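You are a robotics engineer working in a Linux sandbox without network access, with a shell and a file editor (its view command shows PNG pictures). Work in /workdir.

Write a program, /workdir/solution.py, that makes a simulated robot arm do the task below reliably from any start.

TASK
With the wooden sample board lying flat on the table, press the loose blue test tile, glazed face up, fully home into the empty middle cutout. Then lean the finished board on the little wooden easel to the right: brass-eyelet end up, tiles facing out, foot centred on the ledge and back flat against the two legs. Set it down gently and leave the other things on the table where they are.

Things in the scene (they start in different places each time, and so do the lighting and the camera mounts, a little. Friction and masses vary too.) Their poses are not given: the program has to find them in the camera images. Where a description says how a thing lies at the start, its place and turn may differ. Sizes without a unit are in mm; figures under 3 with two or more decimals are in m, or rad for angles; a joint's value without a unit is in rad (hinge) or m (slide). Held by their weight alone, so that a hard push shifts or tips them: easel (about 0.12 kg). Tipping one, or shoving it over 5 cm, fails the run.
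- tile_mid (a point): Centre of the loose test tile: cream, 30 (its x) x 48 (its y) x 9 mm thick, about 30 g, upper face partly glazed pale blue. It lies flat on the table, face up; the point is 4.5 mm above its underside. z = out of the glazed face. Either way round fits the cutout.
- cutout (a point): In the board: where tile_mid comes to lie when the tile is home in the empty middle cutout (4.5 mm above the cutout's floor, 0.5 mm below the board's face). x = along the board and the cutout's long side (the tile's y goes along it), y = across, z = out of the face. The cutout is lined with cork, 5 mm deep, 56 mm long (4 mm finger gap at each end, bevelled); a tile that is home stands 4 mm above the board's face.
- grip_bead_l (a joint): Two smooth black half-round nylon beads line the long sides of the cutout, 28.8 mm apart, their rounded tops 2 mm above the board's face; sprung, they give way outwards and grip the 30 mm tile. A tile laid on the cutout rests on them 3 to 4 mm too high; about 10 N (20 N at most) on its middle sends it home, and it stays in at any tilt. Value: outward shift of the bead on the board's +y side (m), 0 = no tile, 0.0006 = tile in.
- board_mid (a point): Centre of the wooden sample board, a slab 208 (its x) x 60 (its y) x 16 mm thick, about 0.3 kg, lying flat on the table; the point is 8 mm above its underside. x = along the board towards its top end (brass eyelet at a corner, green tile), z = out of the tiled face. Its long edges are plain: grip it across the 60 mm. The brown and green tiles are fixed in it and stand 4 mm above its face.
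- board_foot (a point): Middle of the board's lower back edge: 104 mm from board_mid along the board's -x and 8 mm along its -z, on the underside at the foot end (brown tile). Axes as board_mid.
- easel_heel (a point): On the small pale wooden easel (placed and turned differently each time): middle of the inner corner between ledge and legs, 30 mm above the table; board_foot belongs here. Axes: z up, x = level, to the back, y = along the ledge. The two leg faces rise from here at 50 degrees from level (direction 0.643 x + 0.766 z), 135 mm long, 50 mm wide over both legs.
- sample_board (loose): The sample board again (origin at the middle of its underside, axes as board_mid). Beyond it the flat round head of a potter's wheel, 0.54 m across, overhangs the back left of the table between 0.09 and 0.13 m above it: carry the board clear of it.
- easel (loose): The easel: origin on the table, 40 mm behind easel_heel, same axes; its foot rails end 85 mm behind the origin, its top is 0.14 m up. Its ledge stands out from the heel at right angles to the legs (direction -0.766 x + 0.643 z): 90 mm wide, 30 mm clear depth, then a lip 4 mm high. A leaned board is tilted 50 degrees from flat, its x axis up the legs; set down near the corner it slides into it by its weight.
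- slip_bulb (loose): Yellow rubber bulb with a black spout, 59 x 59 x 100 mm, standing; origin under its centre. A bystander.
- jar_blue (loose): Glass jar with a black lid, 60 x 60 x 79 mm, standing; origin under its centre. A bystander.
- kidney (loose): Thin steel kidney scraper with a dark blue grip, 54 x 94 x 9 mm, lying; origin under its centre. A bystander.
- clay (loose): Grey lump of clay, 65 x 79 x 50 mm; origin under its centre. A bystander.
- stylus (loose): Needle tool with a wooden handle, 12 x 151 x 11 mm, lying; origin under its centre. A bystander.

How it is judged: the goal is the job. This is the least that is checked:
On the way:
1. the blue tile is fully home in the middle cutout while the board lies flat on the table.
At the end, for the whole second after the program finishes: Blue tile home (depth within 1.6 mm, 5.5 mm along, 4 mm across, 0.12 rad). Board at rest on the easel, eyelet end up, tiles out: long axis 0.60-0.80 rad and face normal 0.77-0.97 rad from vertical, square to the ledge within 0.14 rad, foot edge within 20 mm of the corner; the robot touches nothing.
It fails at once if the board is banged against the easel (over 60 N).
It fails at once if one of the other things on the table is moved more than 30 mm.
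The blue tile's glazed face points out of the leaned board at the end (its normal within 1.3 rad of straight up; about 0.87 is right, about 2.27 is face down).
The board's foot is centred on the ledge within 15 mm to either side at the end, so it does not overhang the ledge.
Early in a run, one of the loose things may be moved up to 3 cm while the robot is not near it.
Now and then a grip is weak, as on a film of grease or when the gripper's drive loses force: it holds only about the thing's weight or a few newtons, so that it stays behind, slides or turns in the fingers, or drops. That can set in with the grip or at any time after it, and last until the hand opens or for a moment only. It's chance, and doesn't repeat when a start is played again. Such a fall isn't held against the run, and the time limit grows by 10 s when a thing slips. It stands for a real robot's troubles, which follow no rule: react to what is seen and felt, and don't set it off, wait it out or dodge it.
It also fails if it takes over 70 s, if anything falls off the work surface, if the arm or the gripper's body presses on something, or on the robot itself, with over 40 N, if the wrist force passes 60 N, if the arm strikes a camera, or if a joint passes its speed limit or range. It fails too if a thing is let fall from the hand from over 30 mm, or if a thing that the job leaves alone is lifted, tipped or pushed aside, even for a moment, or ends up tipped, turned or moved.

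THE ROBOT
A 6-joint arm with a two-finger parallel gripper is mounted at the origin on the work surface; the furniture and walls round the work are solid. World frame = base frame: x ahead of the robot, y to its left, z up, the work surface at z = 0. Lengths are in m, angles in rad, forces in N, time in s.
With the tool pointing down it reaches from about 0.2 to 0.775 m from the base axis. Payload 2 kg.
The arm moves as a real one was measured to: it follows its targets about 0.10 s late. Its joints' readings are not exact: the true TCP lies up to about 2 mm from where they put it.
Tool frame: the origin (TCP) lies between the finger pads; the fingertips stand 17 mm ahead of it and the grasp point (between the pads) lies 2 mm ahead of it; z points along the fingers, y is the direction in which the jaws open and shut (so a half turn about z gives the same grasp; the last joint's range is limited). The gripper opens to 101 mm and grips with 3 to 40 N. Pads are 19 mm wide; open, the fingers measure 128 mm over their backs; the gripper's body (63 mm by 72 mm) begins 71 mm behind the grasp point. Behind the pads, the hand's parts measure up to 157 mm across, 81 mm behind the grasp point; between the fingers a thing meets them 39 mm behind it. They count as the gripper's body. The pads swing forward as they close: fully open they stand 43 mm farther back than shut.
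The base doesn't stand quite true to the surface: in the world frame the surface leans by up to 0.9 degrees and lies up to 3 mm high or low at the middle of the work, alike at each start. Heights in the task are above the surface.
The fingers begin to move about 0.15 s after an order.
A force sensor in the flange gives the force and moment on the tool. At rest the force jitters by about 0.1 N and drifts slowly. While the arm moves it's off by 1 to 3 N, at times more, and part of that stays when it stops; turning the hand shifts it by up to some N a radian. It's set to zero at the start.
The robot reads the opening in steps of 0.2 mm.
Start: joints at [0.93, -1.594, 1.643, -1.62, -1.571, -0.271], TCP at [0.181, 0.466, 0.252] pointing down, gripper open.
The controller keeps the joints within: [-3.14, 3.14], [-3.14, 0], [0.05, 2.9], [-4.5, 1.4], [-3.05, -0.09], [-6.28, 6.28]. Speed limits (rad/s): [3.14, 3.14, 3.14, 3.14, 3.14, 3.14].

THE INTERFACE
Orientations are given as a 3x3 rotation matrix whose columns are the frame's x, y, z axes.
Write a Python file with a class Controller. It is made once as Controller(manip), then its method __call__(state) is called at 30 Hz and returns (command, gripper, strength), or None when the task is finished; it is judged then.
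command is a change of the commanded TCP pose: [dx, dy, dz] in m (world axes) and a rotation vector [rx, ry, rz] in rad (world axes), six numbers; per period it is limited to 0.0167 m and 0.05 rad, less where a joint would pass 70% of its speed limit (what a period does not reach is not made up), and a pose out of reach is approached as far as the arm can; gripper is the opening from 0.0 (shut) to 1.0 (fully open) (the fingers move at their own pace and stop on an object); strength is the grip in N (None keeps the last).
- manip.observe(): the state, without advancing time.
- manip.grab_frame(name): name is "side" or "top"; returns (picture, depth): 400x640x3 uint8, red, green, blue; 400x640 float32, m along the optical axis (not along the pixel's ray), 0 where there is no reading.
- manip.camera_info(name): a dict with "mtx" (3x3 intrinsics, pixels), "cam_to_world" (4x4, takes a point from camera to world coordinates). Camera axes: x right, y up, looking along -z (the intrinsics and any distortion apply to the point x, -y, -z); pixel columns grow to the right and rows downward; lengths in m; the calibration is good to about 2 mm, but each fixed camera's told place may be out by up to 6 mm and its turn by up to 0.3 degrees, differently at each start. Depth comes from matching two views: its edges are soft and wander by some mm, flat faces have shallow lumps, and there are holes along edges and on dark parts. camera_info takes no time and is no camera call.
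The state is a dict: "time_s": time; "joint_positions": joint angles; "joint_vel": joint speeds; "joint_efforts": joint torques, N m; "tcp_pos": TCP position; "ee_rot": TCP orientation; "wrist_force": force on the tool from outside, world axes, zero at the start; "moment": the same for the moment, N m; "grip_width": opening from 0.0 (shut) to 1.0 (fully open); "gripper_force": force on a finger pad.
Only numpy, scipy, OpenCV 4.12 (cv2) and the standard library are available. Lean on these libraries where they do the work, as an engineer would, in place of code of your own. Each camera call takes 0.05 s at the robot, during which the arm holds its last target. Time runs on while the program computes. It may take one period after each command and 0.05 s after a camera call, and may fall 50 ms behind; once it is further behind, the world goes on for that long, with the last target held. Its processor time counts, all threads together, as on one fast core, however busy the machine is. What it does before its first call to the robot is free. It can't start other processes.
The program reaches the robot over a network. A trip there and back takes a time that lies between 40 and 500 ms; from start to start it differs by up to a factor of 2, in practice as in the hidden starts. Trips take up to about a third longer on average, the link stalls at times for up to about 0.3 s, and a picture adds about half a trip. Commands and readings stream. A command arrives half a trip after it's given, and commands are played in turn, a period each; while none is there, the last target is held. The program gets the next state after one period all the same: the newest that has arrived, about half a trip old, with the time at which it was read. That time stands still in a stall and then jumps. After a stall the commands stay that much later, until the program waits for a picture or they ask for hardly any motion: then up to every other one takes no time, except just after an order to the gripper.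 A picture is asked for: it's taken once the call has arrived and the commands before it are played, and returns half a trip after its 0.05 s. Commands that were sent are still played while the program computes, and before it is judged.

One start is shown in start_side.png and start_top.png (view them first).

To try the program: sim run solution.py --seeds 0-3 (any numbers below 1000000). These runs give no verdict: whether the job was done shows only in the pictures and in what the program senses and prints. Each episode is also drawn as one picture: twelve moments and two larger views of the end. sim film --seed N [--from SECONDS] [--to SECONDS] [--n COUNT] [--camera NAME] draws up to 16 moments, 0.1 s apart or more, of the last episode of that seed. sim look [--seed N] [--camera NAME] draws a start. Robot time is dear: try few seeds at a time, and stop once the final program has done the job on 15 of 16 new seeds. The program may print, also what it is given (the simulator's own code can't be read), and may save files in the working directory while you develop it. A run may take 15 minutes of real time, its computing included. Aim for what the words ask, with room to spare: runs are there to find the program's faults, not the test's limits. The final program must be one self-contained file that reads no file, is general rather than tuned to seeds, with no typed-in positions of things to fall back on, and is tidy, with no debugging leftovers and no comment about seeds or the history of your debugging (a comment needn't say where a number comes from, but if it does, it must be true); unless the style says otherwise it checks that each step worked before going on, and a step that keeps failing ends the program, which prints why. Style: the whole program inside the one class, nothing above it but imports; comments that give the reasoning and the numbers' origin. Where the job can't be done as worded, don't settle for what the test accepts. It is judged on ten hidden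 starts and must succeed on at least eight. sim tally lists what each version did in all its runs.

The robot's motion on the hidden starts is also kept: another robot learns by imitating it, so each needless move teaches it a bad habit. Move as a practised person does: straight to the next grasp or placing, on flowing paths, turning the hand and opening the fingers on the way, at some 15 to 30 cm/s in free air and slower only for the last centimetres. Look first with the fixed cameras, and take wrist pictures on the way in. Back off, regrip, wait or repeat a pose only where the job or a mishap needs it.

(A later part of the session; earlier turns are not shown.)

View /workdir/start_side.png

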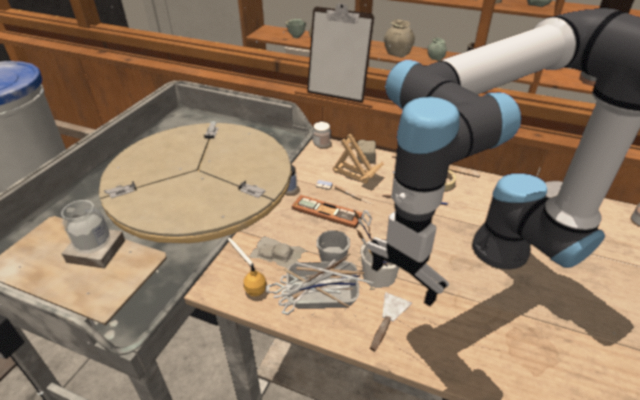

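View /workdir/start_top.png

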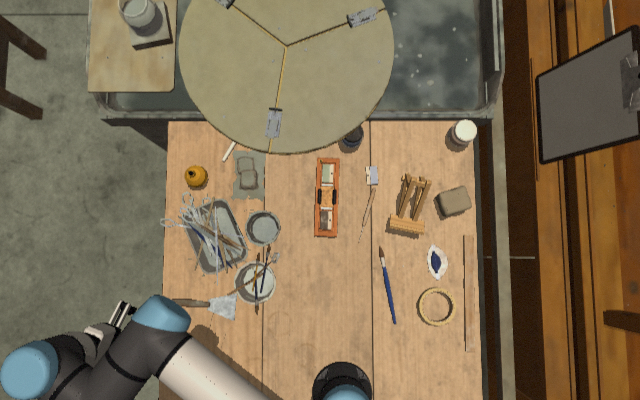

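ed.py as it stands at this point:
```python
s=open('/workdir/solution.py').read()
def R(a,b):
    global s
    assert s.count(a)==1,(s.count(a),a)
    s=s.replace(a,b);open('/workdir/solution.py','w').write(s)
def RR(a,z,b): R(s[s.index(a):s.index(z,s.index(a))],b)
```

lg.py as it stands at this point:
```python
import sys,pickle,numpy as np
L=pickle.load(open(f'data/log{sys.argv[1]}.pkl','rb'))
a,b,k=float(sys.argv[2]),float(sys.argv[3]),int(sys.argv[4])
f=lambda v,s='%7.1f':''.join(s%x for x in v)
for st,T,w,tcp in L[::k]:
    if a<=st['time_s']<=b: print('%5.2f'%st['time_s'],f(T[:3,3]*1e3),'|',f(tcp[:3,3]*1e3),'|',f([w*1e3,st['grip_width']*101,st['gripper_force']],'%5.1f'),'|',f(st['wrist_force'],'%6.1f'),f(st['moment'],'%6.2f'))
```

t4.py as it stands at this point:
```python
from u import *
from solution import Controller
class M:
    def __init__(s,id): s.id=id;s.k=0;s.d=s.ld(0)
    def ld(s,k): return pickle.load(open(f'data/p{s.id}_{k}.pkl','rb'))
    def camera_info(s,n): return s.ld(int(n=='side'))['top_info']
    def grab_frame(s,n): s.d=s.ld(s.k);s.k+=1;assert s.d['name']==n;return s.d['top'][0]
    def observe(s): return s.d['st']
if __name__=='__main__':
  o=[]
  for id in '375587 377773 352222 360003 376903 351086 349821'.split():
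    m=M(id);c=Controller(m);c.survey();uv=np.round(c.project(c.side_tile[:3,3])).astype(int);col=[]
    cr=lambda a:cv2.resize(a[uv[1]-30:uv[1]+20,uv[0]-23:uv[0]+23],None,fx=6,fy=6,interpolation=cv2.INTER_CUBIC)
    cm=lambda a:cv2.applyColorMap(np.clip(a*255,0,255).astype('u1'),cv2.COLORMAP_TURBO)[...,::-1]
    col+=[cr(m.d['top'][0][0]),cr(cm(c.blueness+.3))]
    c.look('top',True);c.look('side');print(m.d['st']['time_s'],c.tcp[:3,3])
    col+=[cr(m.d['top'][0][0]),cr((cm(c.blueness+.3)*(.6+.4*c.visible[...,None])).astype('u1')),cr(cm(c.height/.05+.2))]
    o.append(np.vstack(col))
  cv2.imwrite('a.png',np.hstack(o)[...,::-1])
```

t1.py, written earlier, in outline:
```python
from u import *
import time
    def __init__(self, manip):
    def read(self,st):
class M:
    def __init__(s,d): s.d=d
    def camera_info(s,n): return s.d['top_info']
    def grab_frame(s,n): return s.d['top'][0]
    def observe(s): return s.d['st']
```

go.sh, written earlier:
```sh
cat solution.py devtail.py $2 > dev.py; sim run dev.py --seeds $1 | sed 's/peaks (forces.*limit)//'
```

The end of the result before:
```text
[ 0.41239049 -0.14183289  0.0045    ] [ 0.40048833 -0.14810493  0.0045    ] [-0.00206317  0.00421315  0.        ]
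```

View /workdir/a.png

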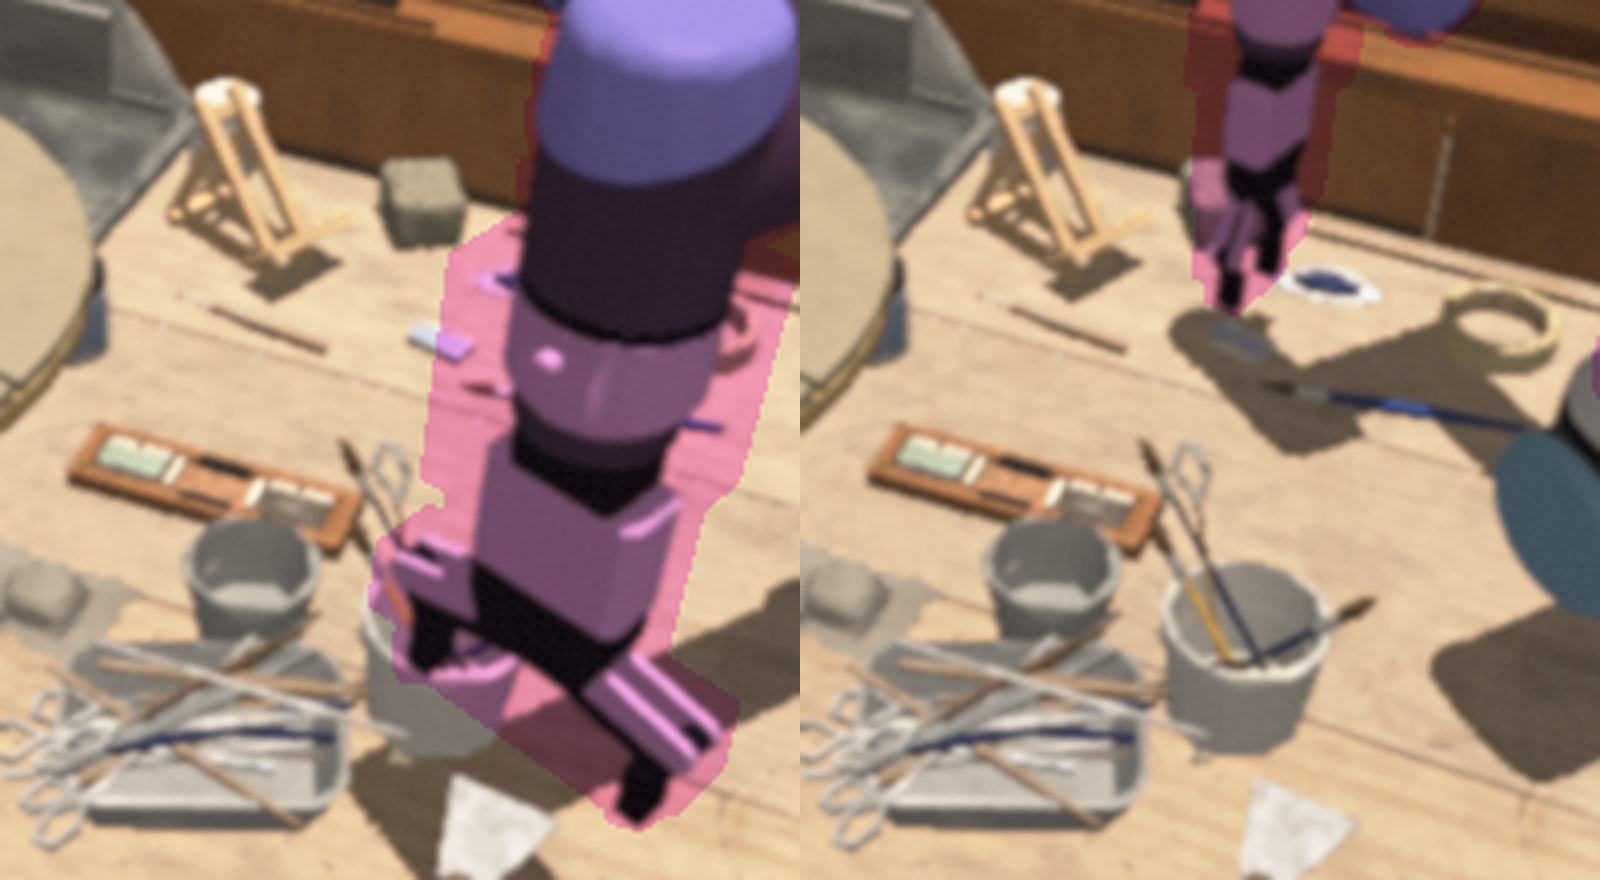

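```bash
cd /workdir; python3 - <<'E'
from ed import R,RR
RR("            corners = self.project(self.apply(self.tcp","        self.visible =","""            corners = self.apply(self.tcp, self.grid(*zip(low, high)))
            if corners[:, 2].min() < 0.26:
                cv2.fillConvexPoly(arm, cv2.convexHull(np.int32(self.project(corners).round())), 1)
""")
R("self.apply(T, inside)).mean() < 0.8","self.apply(T, outside)).mean() < 0.9")
E
sh go.sh 0-5
```

```text
seed 0: stopped at 0.12 s: the program stopped with an error, or used up its computing time (0.12 s)
  : {'wrist_N': 0.02, 'joint_speed': 0.0}
  printed:
    Traceback (most recent call last):
      File "/workdir/dev.py", line 895, in __call__
        r=Base.__call__(s,st)
      File "/workdir/dev.py", line 73, in __call__
        target = next(self.steps)
      File "/workdir/dev.py", line 582, in job
        if not any(self.survey() for _ in range(3)):
               ~~~^^^^^^^^^^^^^^^^^^^^^^^^^^^^^^^^^
      File "/workdir/dev.py", line 582, in <genexpr>
        if not any(self.survey() for _ in range(3)):
                   ~~~~~~~~~~~^^
      File "/workdir/dev.py", line 596, in survey
        self.look("top", survey=True)
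        ~~~~~~~~~^^^^^^^^^^^^^^^^^^^^
      File "/workdir/dev.py", line 148, in look
        picture, depth = self.manip.grab_frame(name)
                         ~~~~~~~~~~~~~~~~~~~~~^^^^^^
      File "/workdir/dev.py", line 888, in grab_frame
        f=m.grab_frame(n);s.pics.append(dict(top=[f],st=m.observe(),name=n,top_info=m.camera_info(n),cam=s.camera.pose.copy(),things=[None if x is None else x.copy() for x in (s.board,s.tile,s.easel,s.side_board,s.side_tile)]));pickle.dump(s.pics[-1],open(f"/workdir/data/p{s.id}_{len(s.pics)-1}.pkl","wb"));return f
                                                                                                                                                                                                       ^^^^^^^^^^^^
    AttributeError: 'Controller' object has no attribute 'side_board'. Did you mean: 'find_board'?
    id 375815
seed 1: stopped at 0.18 s: the program stopped with an error, or used up its computing time (0.18 s)
  : {'wrist_N': 0.02, 'joint_speed': 0.0}
  printed:
    Traceback (most recent call last):
      File "/workdir/dev.py", line 895, in __call__
        r=Base.__call__(s,st)
      File "/workdir/dev.py", line 73, in __call__
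        target = next(self.steps)
      File "/workdir/dev.py", line 582, in job
        if not any(self.survey() for _ in range(3)):
               ~~~^^^^^^^^^^^^^^^^^^^^^^^^^^^^^^^^^
      File "/workdir/dev.py", line 582, in <genexpr>
        if not any(self.survey() for _ in range(3)):
                   ~~~~~~~~~~~^^
      File "/workdir/dev.py", line 596, in survey
        self.look("top", survey=True)
        ~~~~~~~~~^^^^^^^^^^^^^^^^^^^^
      File "/workdir/dev.py", line 148, in look
        picture, depth = self.manip.grab_frame(name)
                         ~~~~~~~~~~~~~~~~~~~~~^^^^^^
      File "/workdir/dev.py", line 888, in grab_frame
        f=m.grab_frame(n);s.pics.append(dict(top=[f],st=m.observe(),name=n,top_info=m.camera_info(n),cam=s.camera.pose.copy(),things=[None if x is None else x.copy() for x in (s.board,s.tile,s.easel,s.side_board,s.side_tile)]));pickle.dump(s.pics[-1],open(f"/workdir/data/p{s.id}_{len(s.pics)-1}.pkl","wb"));return f
                                                                                                                                                                                                       ^^^^^^^^^^^^
    AttributeError: 'Controller' object has no attribute 'side_board'. Did you mean: 'find_board'?
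    id 375587
seed 2: stopped at 0.16 s: the program stopped with an error, or used up its computing time (0.16 s)
  : {'wrist_N': 0.02, 'joint_speed': 0.0}
  printed:
    Traceback (most recent call last):
      File "/workdir/dev.py", line 895, in __call__
        r=Base.__call__(s,st)
      File "/workdir/dev.py", line 73, in __call__
        target = next(self.steps)
      File "/workdir/dev.py", line 582, in job
        if not any(self.survey() for _ in range(3)):
               ~~~^^^^^^^^^^^^^^^^^^^^^^^^^^^^^^^^^
      File "/workdir/dev.py", line 582, in <genexpr>
        if not any(self.survey() for _ in range(3)):
                   ~~~~~~~~~~~^^
      File "/workdir/dev.py", line 596, in survey
        self.look("top", survey=True)
        ~~~~~~~~~^^^^^^^^^^^^^^^^^^^^
      File "/workdir/dev.py", line 148, in look
        picture, depth = self.manip.grab_frame(name)
                         ~~~~~~~~~~~~~~~~~~~~~^^^^^^
      File "/workdir/dev.py", line 888, in grab_frame
        f=m.grab_frame(n);s.pics.append(dict(top=[f],st=m.observe(),name=n,top_info=m.camera_info(n),cam=s.camera.pose.copy(),things=[None if x is None else x.copy() for x in (s.board,s.tile,s.easel,s.side_board,s.side_tile)]));pickle.dump(s.pics[-1],open(f"/workdir/data/p{s.id}_{len(s.pics)-1}.pkl","wb"));return f
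                                                                                                                                                                                                       ^^^^^^^^^^^^
    AttributeError: 'Controller' object has no attribute 'side_board'. Did you mean: 'find_board'?
    id 361887
seed 3: stopped at 0.16 s: the program stopped with an error, or used up its computing time (0.16 s)
  : {'wrist_N': 0.02, 'joint_speed': 0.0}
  printed:
    Traceback (most recent call last):
      File "/workdir/dev.py", line 895, in __call__
        r=Base.__call__(s,st)
      File "/workdir/dev.py", line 73, in __call__
        target = next(self.steps)
      File "/workdir/dev.py", line 582, in job
        if not any(self.survey() for _ in range(3)):
               ~~~^^^^^^^^^^^^^^^^^^^^^^^^^^^^^^^^^
      File "/workdir/dev.py", line 582, in <genexpr>
        if not any(self.survey() for _ in range(3)):
                   ~~~~~~~~~~~^^
      File "/workdir/dev.py", line 596, in survey
        self.look("top", survey=True)
        ~~~~~~~~~^^^^^^^^^^^^^^^^^^^^
      File "/workdir/dev.py", line 148, in look
        picture, depth = self.manip.grab_frame(name)
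                         ~~~~~~~~~~~~~~~~~~~~~^^^^^^
      File "/workdir/dev.py", line 888, in grab_frame
        f=m.grab_frame(n);s.pics.append(dict(top=[f],st=m.observe(),name=n,top_info=m.camera_info(n),cam=s.camera.pose.copy(),things=[None if x is None else x.copy() for x in (s.board,s.tile,s.easel,s.side_board,s.side_tile)]));pickle.dump(s.pics[-1],open(f"/workdir/data/p{s.id}_{len(s.pics)-1}.pkl","wb"));return f
                                                                                                                                                                                                       ^^^^^^^^^^^^
    AttributeError: 'Controller' object has no attribute 'side_board'. Did you mean: 'find_board'?
    id 377132
seed 4: stopped at 0.17 s: the program stopped with an error, or used up its computing time (0.17 s)
  : {'wrist_N': 0.02, 'joint_speed': 0.0}
  printed:
    Traceback (most recent call last):
      File "/workdir/dev.py", line 895, in __call__
        r=Base.__call__(s,st)
      File "/workdir/dev.py", line 73, in __call__
        target = next(self.steps)
      File "/workdir/dev.py", line 582, in job
        if not any(self.survey() for _ in range(3)):
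               ~~~^^^^^^^^^^^^^^^^^^^^^^^^^^^^^^^^^
      File "/workdir/dev.py", line 582, in <genexpr>
        if not any(self.survey() for _ in range(3)):
                   ~~~~~~~~~~~^^
      File "/workdir/dev.py", line 596, in survey
        self.look("top", survey=True)
        ~~~~~~~~~^^^^^^^^^^^^^^^^^^^^
      File "/workdir/dev.py", line 148, in look
        picture, depth = self.manip.grab_frame(name)
                         ~~~~~~~~~~~~~~~~~~~~~^^^^^^
      File "/workdir/dev.py", line 888, in grab_frame
        f=m.grab_frame(n);s.pics.append(dict(top=[f],st=m.observe(),name=n,top_info=m.camera_info(n),cam=s.camera.pose.copy(),things=[None if x is None else x.copy() for x in (s.board,s.tile,s.easel,s.side_board,s.side_tile)]));pickle.dump(s.pics[-1],open(f"/workdir/data/p{s.id}_{len(s.pics)-1}.pkl","wb"));return f
                                                                                                                                                                                                       ^^^^^^^^^^^^
    AttributeError: 'Controller' object has no attribute 'side_board'. Did you mean: 'find_board'?
    id 377773
seed 5: stopped at 0.12 s: the program stopped with an error, or used up its computing time (0.12 s)
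  : {'wrist_N': 0.02, 'joint_speed': 0.0}
  printed:
    Traceback (most recent call last):
      File "/workdir/dev.py", line 895, in __call__
        r=Base.__call__(s,st)
      File "/workdir/dev.py", line 73, in __call__
        target = next(self.steps)
      File "/workdir/dev.py", line 582, in job
        if not any(self.survey() for _ in range(3)):
               ~~~^^^^^^^^^^^^^^^^^^^^^^^^^^^^^^^^^
      File "/workdir/dev.py", line 582, in <genexpr>
        if not any(self.survey() for _ in range(3)):
                   ~~~~~~~~~~~^^
      File "/workdir/dev.py", line 596, in survey
        self.look("top", survey=True)
        ~~~~~~~~~^^^^^^^^^^^^^^^^^^^^
      File "/workdir/dev.py", line 148, in look
        picture, depth = self.manip.grab_frame(name)
                         ~~~~~~~~~~~~~~~~~~~~~^^^^^^
      File "/workdir/dev.py", line 888, in grab_frame
        f=m.grab_frame(n);s.pics.append(dict(top=[f],st=m.observe(),name=n,top_info=m.camera_info(n),cam=s.camera.pose.copy(),things=[None if x is None else x.copy() for x in (s.board,s.tile,s.easel,s.side_board,s.side_tile)]));pickle.dump(s.pics[-1],open(f"/workdir/data/p{s.id}_{len(s.pics)-1}.pkl","wb"));return f
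                                                                                                                                                                                                       ^^^^^^^^^^^^
    AttributeError: 'Controller' object has no attribute 'side_board'. Did you mean: 'find_board'?
    id 352222
6 run
```

```bash
cd /workdir; sed -i 's/s.side_board,//' devtail.py; sh go.sh 0-3 | cut -c1-260
```

```text
seed 0: ran (17.07 s, 0.12 s of it while the program computed)
  : {'wrist_N': 16.45, 'joint_speed': 0.44}
  printed:
    id 375815
    0.0 B[484.   35.4   8.  -16.8] T[ 457.2 -126.9    4.5    9. ] board0=0.99 1.0 tile1=0.87 side2=0.6499999761581421 board3=0.74 1.0 grasp=0.03 0.018 0 0 0.008
    3.4 side0=0.6899999976158142 moved=[ 0.7  0.8  0.   0.   0.  -0. ] grasp=0.03 0.018 0 0 0.008
    4.5 B[482.3  37.5   8.  -16.9] board0=0.99 1.0
    6.5 board0=0.65 0.88 movedB=[ 4.5 -1.2  0.   0.   0.  -0.7]
    7.3 T[482.2  37.5  20.8  73.1]
    9.6 press=16.4932 -0.0003
    10.9 E[ 553.6 -148.5   30.   -14.1] easel=0.8
    11.2 route=0 0.022 0.0405
    13.3 board0=0.48 0.52 inhand=[ 0.1  0.  -4.9  2.6 -3.7  0. ] [ 7.8 -1.7 -0.   0.   0.   1.1]
    14.6 set=2.998 [0.09 0.06 0.44]
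    Done: the tile is home and the board leans on the easel.
    15.6 board0=0.6 0.66 final=[ 0.   0.  -1.1  1.8  0.  -0. ] [ 8.2 -0.8  0.  -0.   0.   0.2]
seed 1: ran (18.18 s, 0.08 s of it while the program computed)
  : {'wrist_N': 16.17, 'joint_speed': 0.44}
  printed:
    id 375587
    0.0 B[486.3  37.8   8.   15.5] T[ 463.8 -161.4    4.5    2.1] board0=1.0 1.0 tile1=0.89 side2=0.6899999976158142 board3=0.7 1.0 grasp=0.03 0.018 0 0 0.008
    3.5 side0=0.6499999761581421 moved=[-0.8 -2.3  0.   0.   0.   0. ] grasp=0.03 0.018 0 0 0.008
    4.7 B[489.8  37.7   8.   15.4] board0=1.0 1.0
    7.0 board0=0.64 0.93 movedB=[-0.  -0.2  0.   0.   0.  -1. ]
    7.8 T[489.6  37.7  21.1 -74.6]
    10.4 press=16.5028 -0.0003
    11.6 E[ 570.9 -148.1   30.   -17.2] easel=0.77
    12.0 route=0 0.0206 0.0401
    14.2 board0=0.47 0.47 inhand=[-0.1  0.1 -1.4  1.2 -0.1 -0. ] [ 6.6 -0.3  0.   0.  -0.   0.5]
    15.6 set=3.7726 [-0.22 -0.01  0.1 ]
    Done: the tile is home and the board leans on the easel.
    16.6 board0=0.62 0.67 final=[-0.  -0.   0.  -2.2  1.   0. ] [ 9.7  0.5 -0.   0.   0.   0. ]
seed 2: ran (19.82 s, 0.18 s of it while the program computed)
  : {'wrist_N': 16.21, 'joint_speed': 0.43}
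  printed:
    id 361887
    0.0 B[476.2  38.6   8.  -14.1] T[ 523.5 -143.9    4.5  146.7] board0=1.0 1.0 tile1=0.9 side2=0.699999988079071 board3=0.75 1.0 grasp=0.048 0.018 0 0 0.007
    4.0 side0=0.7200000286102295 moved=[0. 0. 0. 0. 0. 0.] grasp=0.048 0.018 0 0 0.007
    5.1 B[485.1  68.8   8.  -14.1] board0=1.0 1.0
    7.4 board0=0.7 0.83 movedB=[-1.3 -0.2  0.   0.   0.  -1. ]
    8.2 T[485.   68.9  21.   75.9]
    11.8 press=17.6818 -0.0003
    13.0 E[ 572.7 -173.    30.   -25.4] easel=0.83
    13.4 route=0 0.0187 0.0404
    15.7 board0=0.48 0.47 inhand=[-0.1 -0.1 -3.1 -1.6 -1.8  0.1] [ 5.4  0.4 -0.  -0.   0.  -0.1]
    17.2 set=3.0962 [-0.29  0.03  0.19]
    Done: the tile is home and the board leans on the easel.
    18.2 board0=0.59 0.6 final=[-0.  -0.1 -0.7 -3.3 -0.5  0.1] [-1.2  0.4  0.  -0.   0.  -0. ]
seed 3: ran (32.7 s, 0.12 s of it while the program computed)
  : {'wrist_N': 27.0, 'joint_speed': 0.4}
  printed:
    id 377132
    0.0 B[489.6  94.4   8.    2.9] T[ 400.5 -148.1    4.5   75.8] board0=1.0 1.0 tile1=0.83 side2=0.7099999785423279 board3=0.71 1.0 grasp=0.03 0.018 0 0 0.008
    3.8 side0=0.6499999761581421 moved=[ 2.2 -0.7  0.   0.   0.  -0. ] grasp=0.03 0.018 0 0 0.008
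    4.9 B[489.   95.5   8.    2.9] board0=1.0 1.0
    6.9 board0=0.54 0.9 movedB=None
    7.7 T[488.9  95.5  23.   92.9]
    16.8 press=12.0133 -0.0003
    17.2 s: the tile is not home: the press ended -0.3 mm off at 12 N
    18.2 B[488.4  97.2   8.    2.9] T[480.   97.3  18.6   5.9] board0=0.76 0.74 tile1=0.7 side2=0.38999998569488525 board3=0.62 1.0 grasp=0.048 0.018 0 0 0.0074
    19.6 side0=0.36000001430511475 moved=[-0.5  4.   0.   0.   0.  -0. ] grasp=0.048 0.018 0 0 0.0074
    20.8 board0=0.2 0.23
    21.6 s: the fingers missed the tile
    22.6 B[488.3  97.6   8.    2.9] T[480.2  97.6  18.    6.2] board0=0.82 0.8 tile1=0.71 side2=0.38999998569488525 board3=0.62 1.0 grasp=0.048 0.018 0 0 0.0062
    24.1 side0=0.3700000047683716 moved=[-0.5 -3.   0.   0.   0.  -0. ] grasp=0.048 0.018 0 0 0.0062
    25.3 board0=0.18 0.23
    26.8 s: the fingers missed the tile
    27.9 B[488.5  98.1   8.    2.9] T[489.2  98.4  18.4  -1.1] board0=0.84 0.8 tile1=0.71 side2=0.4099999964237213 board3=0.62 1.0 grasp=0.048 0.018 -0.5 0 0.008
    29.3 side0=0.3499999940395355 moved=[-0.8 -3.5  0.   0.   0.   0. ] grasp=0.048 0.018 -0.5 0 0.008
    30.4 board0=0.17 0.2
    31.3 s: the fingers missed the tile
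    Stopped: four tries failed; in the last, the fingers missed the tile
seed 0 drawn, picture: /workdir/pics/film_63_0.png
seed 1 drawn, picture: /workdir/pics/film_63_1.png
seed 2 drawn, picture: /workdir/pics/film_63_2.png
seed 3 drawn, picture: /workdir/pics/film_63_3.png
4 run
```

```bash
cd /workdir; python3 lg.py 377132 6.7 10.6 3;python3 lg.py 377132 20.5 21.8 3; python3 lg.py 361887 7.8 11.9 3; cat > t6.py <<'E'
from t4 import *
from t1 import patch
o=[];r=lambda a,n:np.linspace(a,-a,n)
for id,k in (('375815',8),('375587',8),('361887',8),('377132',6)):
    m=M(id);c=Controller(m);m.k=k;d=m.ld(k);c.cameras['top'].pose=d['cam'];c.cameras['top'].levelled=True;c.board,c.tile,c.easel,_=d['things'];c.look('top')
    T=c.leaned() if k==8 else c.board
    for im in (d['top'][0][0],cv2.applyColorMap(np.clip((c.blueness+.8)*160,0,255).astype('u1'),cv2.COLORMAP_TURBO)[...,::-1].copy()):
      B=patch(c,im,T,r(.14,841),r(.04,241),lambda x:.008);cv2.rectangle(B,(30,108),(210,732),(0,255,0));o.append(B)
cv2.imwrite('a.png',np.hstack(o)[...,::-1])
E
python3 t6.py
```

View /workdir/a.png

```text
 6.72   489.0   95.5   54.1 |   483.1   78.7   74.7 |  18.0 29.4 10.9 |    1.0  -1.2  -1.4   0.10 -0.04 -0.02
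 6.83   489.0   95.5   51.1 |   488.6   93.6   65.2 |  18.0 29.4 10.9 |   -0.4  -0.8  -1.3   0.20 -0.07 -0.01
 7.10   489.0   95.5   50.7 |   488.9   95.5   51.0 |  18.0 29.4 10.9 |    0.1  -2.9  -0.8  -0.02 -0.02 -0.02
 7.20   489.0   95.5   47.0 |   489.0   95.5   51.0 |  18.0 29.4 10.9 |    0.3  -2.8  -0.7  -0.02 -0.01 -0.02
 7.30   489.0   95.5   40.9 |   489.1   95.5   50.3 |  18.0 29.4 10.9 |   -0.2  -2.5  -1.1  -0.01  0.00 -0.02
 7.32   489.0   95.5   36.5 |   489.1   95.5   49.9 |  18.0 29.4 10.9 |   -0.4  -2.4  -0.9  -0.01 -0.01 -0.02
 7.50   489.0   95.5   34.0 |   488.9   95.5   43.1 |  18.0 29.4 10.9 |    0.9  -2.5  -0.9  -0.01  0.00 -0.02
 7.59   489.0   95.5   33.1 |   489.1   95.5   39.8 |  18.0 29.4 10.9 |    0.5  -2.5  -0.8  -0.01 -0.02 -0.02
 7.69   489.0   95.5   33.1 |   488.9   95.5   36.0 |  36.0 29.4 10.9 |    0.3  -2.1  -1.3  -0.01 -0.02 -0.02
 7.79   489.0   95.5   33.1 |   488.9   95.5   33.8 |  36.0 29.4 10.9 |   -0.1  -2.0  -1.6   0.00  0.00 -0.01
 7.90   489.0   95.5   33.1 |   488.9   95.5   33.1 |  36.0 29.4 11.0 |    0.2  -1.9  -0.8   0.10  0.01 -0.02
 8.00   489.0   95.5   33.1 |   489.0   95.5   33.1 |  36.0 32.5  0.0 |    0.3  -2.1  -0.7  -0.00 -0.01 -0.02
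 8.10   489.0   95.5   34.6 |   489.0   95.5   33.0 |  36.0 36.0  0.0 |    0.5  -2.2  -0.8  -0.01 -0.00 -0.02
 8.20   489.0   95.5   39.9 |   489.0   95.5   33.1 |  36.0 36.0  0.0 |    0.4  -2.2  -0.8  -0.01 -0.00 -0.02
 8.29   489.0   95.5   42.9 |   488.9   95.5   33.7 |  36.0 36.0  0.0 |    0.4  -2.1  -1.1  -0.01 -0.01 -0.02
 8.40   489.0   95.5   43.0 |   488.9   95.5   37.9 |   0.0 36.0  0.0 |    0.2  -3.7  -0.8  -0.02 -0.00 -0.03
 8.50   489.0   95.5   43.0 |   489.1   95.5   41.9 |   0.0 36.0  0.0 |   -0.0  -2.1  -1.2  -0.00  0.00 -0.01
 8.60   489.0   95.5   43.0 |   489.1   95.5   43.0 |   0.0 36.0  0.0 |    0.6  -1.6  -1.8  -0.00 -0.00 -0.01
 8.70   489.0   95.5   43.0 |   489.0   95.5   43.0 |   0.0 28.9  0.0 |    0.4  -1.6  -1.9  -0.01 -0.01 -0.01
 8.80   489.0   95.5   43.0 |   489.0   95.5   43.0 |   0.0 16.1  0.0 |    0.4  -1.3  -1.7  -0.00  0.00 -0.02
 8.89   489.0   95.5   41.8 |   489.0   95.5   43.0 |   0.0  4.4  0.0 |    0.5  -1.3  -1.9   0.00  0.01 -0.01
 9.00   489.0   95.5   41.8 |   489.0   95.5   43.0 |   0.0  0.0  0.0 |    0.7  -1.6  -1.7   0.02 -0.00 -0.01
 9.10   489.0   95.5   41.1 |   489.0   95.5   42.3 |   0.0 -0.0  0.0 |    0.5  -1.5  -1.4  -0.00 -0.00 -0.02
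 9.19   489.0   95.5   40.6 |   489.0   95.5   41.8 |   0.0 -0.0  0.0 |   -0.1  -2.1  -1.0  -0.00  0.01 -0.02
 9.30   489.0   95.5   40.0 |   489.0   95.5   41.1 |   0.0 -0.0  0.0 |   -0.4  -1.8  -0.6   0.01  0.01 -0.02
 9.40   489.0   95.5   39.4 |   489.0   95.4   40.6 |   0.0  0.0  0.2 |   -0.4  -2.3  -0.8  -0.05  0.02 -0.02
 9.50   489.0   95.5   39.1 |   489.1   95.4   40.1 |   0.0  0.0  1.6 |   -0.7  -3.0   2.8  -0.24  0.27 -0.04
 9.60   489.0   95.5   38.7 |   489.1   95.4   39.7 |   0.0  0.0  1.7 |   -0.9  -2.3   3.0  -0.13  0.28 -0.03
 9.70   489.0   95.5   38.3 |   489.1   95.4   39.3 |   0.0  0.0  1.4 |   -0.8  -2.4   2.4  -0.14  0.22 -0.03
 9.79   489.0   95.5   37.8 |   489.1   95.4   38.9 |   0.0  0.0  1.2 |   -0.3  -2.3   1.8  -0.16  0.18 -0.03
 9.90   489.0   95.5   37.3 |   489.1   95.4   38.4 |   0.0  0.0  0.9 |   -0.2  -2.7   1.5  -0.19  0.13 -0.03
10.00   489.0   95.5   36.8 |   489.1   95.4   37.9 |   0.0  0.0  0.7 |   -0.0  -2.6   1.1  -0.22  0.10 -0.02
10.10   489.0   95.5   36.3 |   489.1   95.4   37.4 |   0.0  0.0  0.5 |    0.6  -2.2   0.3  -0.24  0.04 -0.01
10.20   489.0   95.5   35.8 |   489.1   95.4   36.9 |   0.0  0.0  0.8 |   -0.1  -3.3   1.1  -0.35  0.07 -0.01
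10.30   489.0   95.5   36.0 |   489.3   95.4   36.7 |   0.0  0.0  5.8 |   -3.0  -3.1  10.9  -0.12  1.03 -0.02
10.40   489.0   95.5   36.1 |   489.5   95.4   36.7 |   0.0  0.0  7.1 |   -3.8  -2.6  13.0  -0.09  1.24 -0.03
10.50   489.0   95.5   36.0 |   489.5   95.4   36.7 |   0.0  0.0  5.5 |   -2.5  -2.5  10.1  -0.09  0.75 -0.03
10.60   489.0   95.5   36.0 |   489.5   95.4   36.7 |   0.0  0.0  5.8 |   -2.7  -2.4  10.5  -0.08  0.82 -0.02
20.55   480.5   97.3   28.4 |   480.4   97.3   37.5 |  66.0 66.0  0.0 |    1.0  -2.3  -0.3  -0.00 -0.02 -0.02
20.64   480.5   97.3   27.6 |   480.4   97.3   31.8 |  66.0 66.0  0.0 |    0.1  -1.8  -1.2  -0.01 -0.01 -0.01
20.75   480.5   97.3   27.6 |   480.5   97.3   27.6 |  36.0 66.0  0.0 |   -0.3  -2.7  -0.5  -0.00 -0.01 -0.02
21.01   480.5   97.3   27.6 |   480.5   97.3   27.6 |  36.0 58.9  0.0 |    0.6  -2.1  -1.3  -0.00 -0.02 -0.01
21.12   480.5   97.3   27.6 |   480.6   97.2   27.6 |  36.0 45.2  8.3 |   -1.7  -7.3  12.9  -1.81  0.58 -0.07
21.22   480.5   97.3   27.6 |   481.5   97.1   28.7 |  59.0 41.7 12.8 |   -4.6  -1.9  24.9  -0.18  1.56 -0.04
21.32   480.5   97.3   27.6 |   481.8   97.2   29.1 |  59.0 40.3 13.1 |   -4.9  -2.2  26.1  -0.10  1.68  0.00
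21.42   480.5   97.3   27.6 |   481.7   97.2   29.1 |  59.0 40.3 13.0 |   -4.6  -2.4  25.8  -0.12  1.60  0.01
21.52   480.5   97.3   27.6 |   480.8   97.3   28.0 |  59.0 48.4  0.0 |    1.0  -1.7  -0.6  -0.01  0.04 -0.02
21.61   480.5   97.3   28.6 |   480.5   97.3   27.6 |  59.0 58.7  0.0 |    0.1  -2.5  -0.8  -0.01  0.00 -0.01
21.71   480.5   97.3   39.9 |   480.5   97.3   27.6 |  59.0 59.1  0.0 |    0.5  -2.3  -0.8  -0.02 -0.00 -0.02
 7.80   485.1   68.8   35.1 |   485.2   68.8   45.4 |  36.0 47.5 12.2 |   -0.4   0.2  -0.1   0.01 -0.00 -0.00
 7.90   485.1   68.8   31.4 |   485.2   68.8   40.5 |  36.0 47.5 12.2 |   -0.9  -1.1  -0.4   0.03 -0.01 -0.01
 8.00   485.1   68.8   29.5 |   485.0   68.8   35.2 |  36.0 47.5 12.2 |    0.6  -0.4  -0.0   0.02 -0.01 -0.01
 8.10   485.1   68.8   29.0 |   485.0   68.9   31.5 |  36.0 47.5 12.2 |    0.3  -0.5   0.7   0.02 -0.01 -0.01
 8.20   485.1   68.8   29.0 |   485.0   68.9   29.6 |  54.0 47.5 12.3 |    0.3   0.4   0.3   0.18 -0.03  0.00
 8.30   485.1   68.8   29.0 |   485.1   69.0   29.1 |  54.0 47.5 12.3 |   -0.1   1.2   0.9   0.36 -0.06 -0.00
 8.39   485.1   68.8   29.0 |   485.2   69.0   29.1 |  54.0 47.5 12.3 |    0.1   1.0   0.7   0.37 -0.04 -0.01
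 8.50   485.1   68.8   31.1 |   485.1   68.9   29.0 |  54.0 53.9  0.0 |    0.7  -0.3  -0.3   0.02  0.00 -0.01
 8.59   485.1   68.8   38.7 |   485.0   68.9   29.1 |  54.0 53.9  0.0 |    0.7  -0.5  -0.8   0.01  0.01 -0.00
 8.70   485.1   68.8   42.9 |   484.9   68.9   32.0 |  54.0 53.9  0.0 |   -0.1  -0.3  -1.3   0.03  0.00 -0.01
 8.80   485.1   68.8   43.0 |   485.1   68.9   38.6 |   0.0 53.9  0.0 |    1.1  -1.0   0.9   0.02 -0.00 -0.01
 8.90   485.1   68.8   43.0 |   485.3   68.8   42.4 |   0.0 53.9  0.0 |    1.0   0.1  -0.3   0.02  0.01 -0.00
 9.00   485.1   68.8   43.0 |   485.2   68.8   43.0 |   0.0 53.6  0.0 |    0.0  -0.2  -0.3   0.02 -0.02  0.01
 9.10   485.1   68.8   43.0 |   485.1   68.9   43.0 |   0.0 41.5  0.0 |    0.2  -0.2  -0.0   0.02 -0.01  0.01
 9.19   485.1   68.8   43.0 |   485.1   68.8   43.0 |   0.0 30.0  0.0 |    0.4  -0.3  -1.2   0.04 -0.01 -0.01
 9.30   485.1   68.8   43.0 |   485.1   68.9   43.0 |   0.0 16.1  0.0 |   -0.1  -0.9  -0.5   0.03 -0.01 -0.01
 9.39   485.1   68.8   43.0 |   485.1   68.9   43.0 |   0.0  4.4  0.0 |    0.1  -2.1  -0.7   0.04  0.01 -0.02
 9.50   485.1   68.8   43.0 |   485.1   68.9   43.0 |   0.0  0.0  0.0 |   -0.4  -1.8  -1.0   0.04 -0.01 -0.02
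 9.60   485.1   68.8   43.0 |   485.1   68.8   43.0 |   0.0 -0.0  0.0 |   -0.4  -2.1  -1.1   0.04 -0.01 -0.02
 9.70   485.1   68.8   43.0 |   485.1   68.8   43.0 |   0.0 -0.0  0.0 |   -0.5  -1.9   0.1   0.03 -0.02 -0.02
 9.80   485.1   68.8   43.0 |   485.1   68.9   43.0 |   0.0 -0.0  0.0 |   -1.5  -2.2  -0.7   0.04 -0.02 -0.04
 9.89   485.1   68.8   43.0 |   485.1   68.9   43.0 |   0.0 -0.0  0.0 |   -1.6  -2.2  -1.2   0.06 -0.02 -0.04
 9.99   485.1   68.8   43.0 |   485.1   68.8   43.0 |   0.0 -0.0  0.0 |   -2.1  -1.1   0.6   0.03 -0.02 -0.03
10.09   485.1   68.8   43.0 |   485.1   68.9   43.0 |   0.0 -0.0  0.0 |   -0.7  -2.2  -0.3   0.03 -0.01 -0.01
10.20   485.1   68.8   43.0 |   485.1   68.9   43.0 |   0.0 -0.0  0.0 |   -2.4  -1.8  -0.1   0.03 -0.03 -0.03
10.30   485.1   68.8   42.2 |   485.1   68.9   43.0 |   0.0 -0.0  0.0 |   -1.6  -1.7  -0.6   0.03 -0.03 -0.03
10.40   485.1   68.8   41.8 |   485.1   68.8   43.0 |   0.0 -0.0  0.0 |   -3.0  -1.5  -0.0   0.04 -0.03 -0.03
10.50   485.1   68.8   41.0 |   485.1   68.8   42.2 |   0.0 -0.0  0.0 |   -3.0  -1.6  -0.8   0.05 -0.04 -0.03
10.60   485.1   68.8   40.5 |   485.1   68.9   41.7 |   0.0 -0.0  0.0 |   -2.9  -1.8  -0.2   0.05 -0.04 -0.03
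10.70   485.1   68.8   39.9 |   485.1   68.8   41.1 |   0.0 -0.0  0.0 |   -1.5  -0.7  -0.1   0.03 -0.03 -0.02
10.80   485.1   68.8   39.4 |   485.1   68.9   40.5 |   0.0  0.0  0.2 |   -2.2  -1.6   0.8  -0.01  0.00 -0.02
10.90   485.1   68.8   39.0 |   485.1   68.8   40.0 |   0.0  0.0  1.6 |   -3.1  -2.4   3.3  -0.17  0.34 -0.03
11.00   485.1   68.8   38.6 |   485.2   68.8   39.6 |   0.0  0.0  1.9 |   -3.1  -2.2   3.6  -0.04  0.34 -0.03
11.10   485.1   68.8   38.2 |   485.2   68.8   39.2 |   0.0  0.0  1.6 |   -3.0  -1.9   3.4  -0.05  0.28 -0.02
11.20   485.1   68.8   37.8 |   485.2   68.8   38.8 |   0.0  0.0  1.3 |   -3.0  -1.6   3.2  -0.09  0.23 -0.04
11.30   485.1   68.8   37.3 |   485.2   68.8   38.3 |   0.0  0.0  1.1 |   -3.0  -1.7   3.0  -0.14  0.20 -0.04
11.40   485.1   68.8   36.8 |   485.2   68.8   37.9 |   0.0  0.0  0.8 |   -3.1  -2.2   2.3  -0.19  0.17 -0.04
11.50   485.1   68.8   36.3 |   485.1   68.7   37.4 |   0.0  0.0  0.7 |   -3.2  -3.0   1.7  -0.24  0.15 -0.03
11.60   485.1   68.8   35.8 |   485.1   68.7   36.9 |   0.0  0.0  0.8 |   -3.4  -2.5   1.5  -0.35  0.16 -0.02
11.70   485.1   68.8   36.0 |   485.3   68.8   36.7 |   0.0  0.0  6.3 |   -6.5  -2.1  12.7  -0.05  1.32 -0.03
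11.80   485.1   68.8   37.6 |   485.5   68.7   36.7 |  74.0  0.0  7.8 |   -6.9  -1.4  16.2  -0.00  1.58 -0.04
11.89   485.1   68.8   37.6 |   485.5   68.7   36.8 |  74.0  0.0  3.6 |   -3.0  -2.2   7.3  -0.14  0.36 -0.03
```

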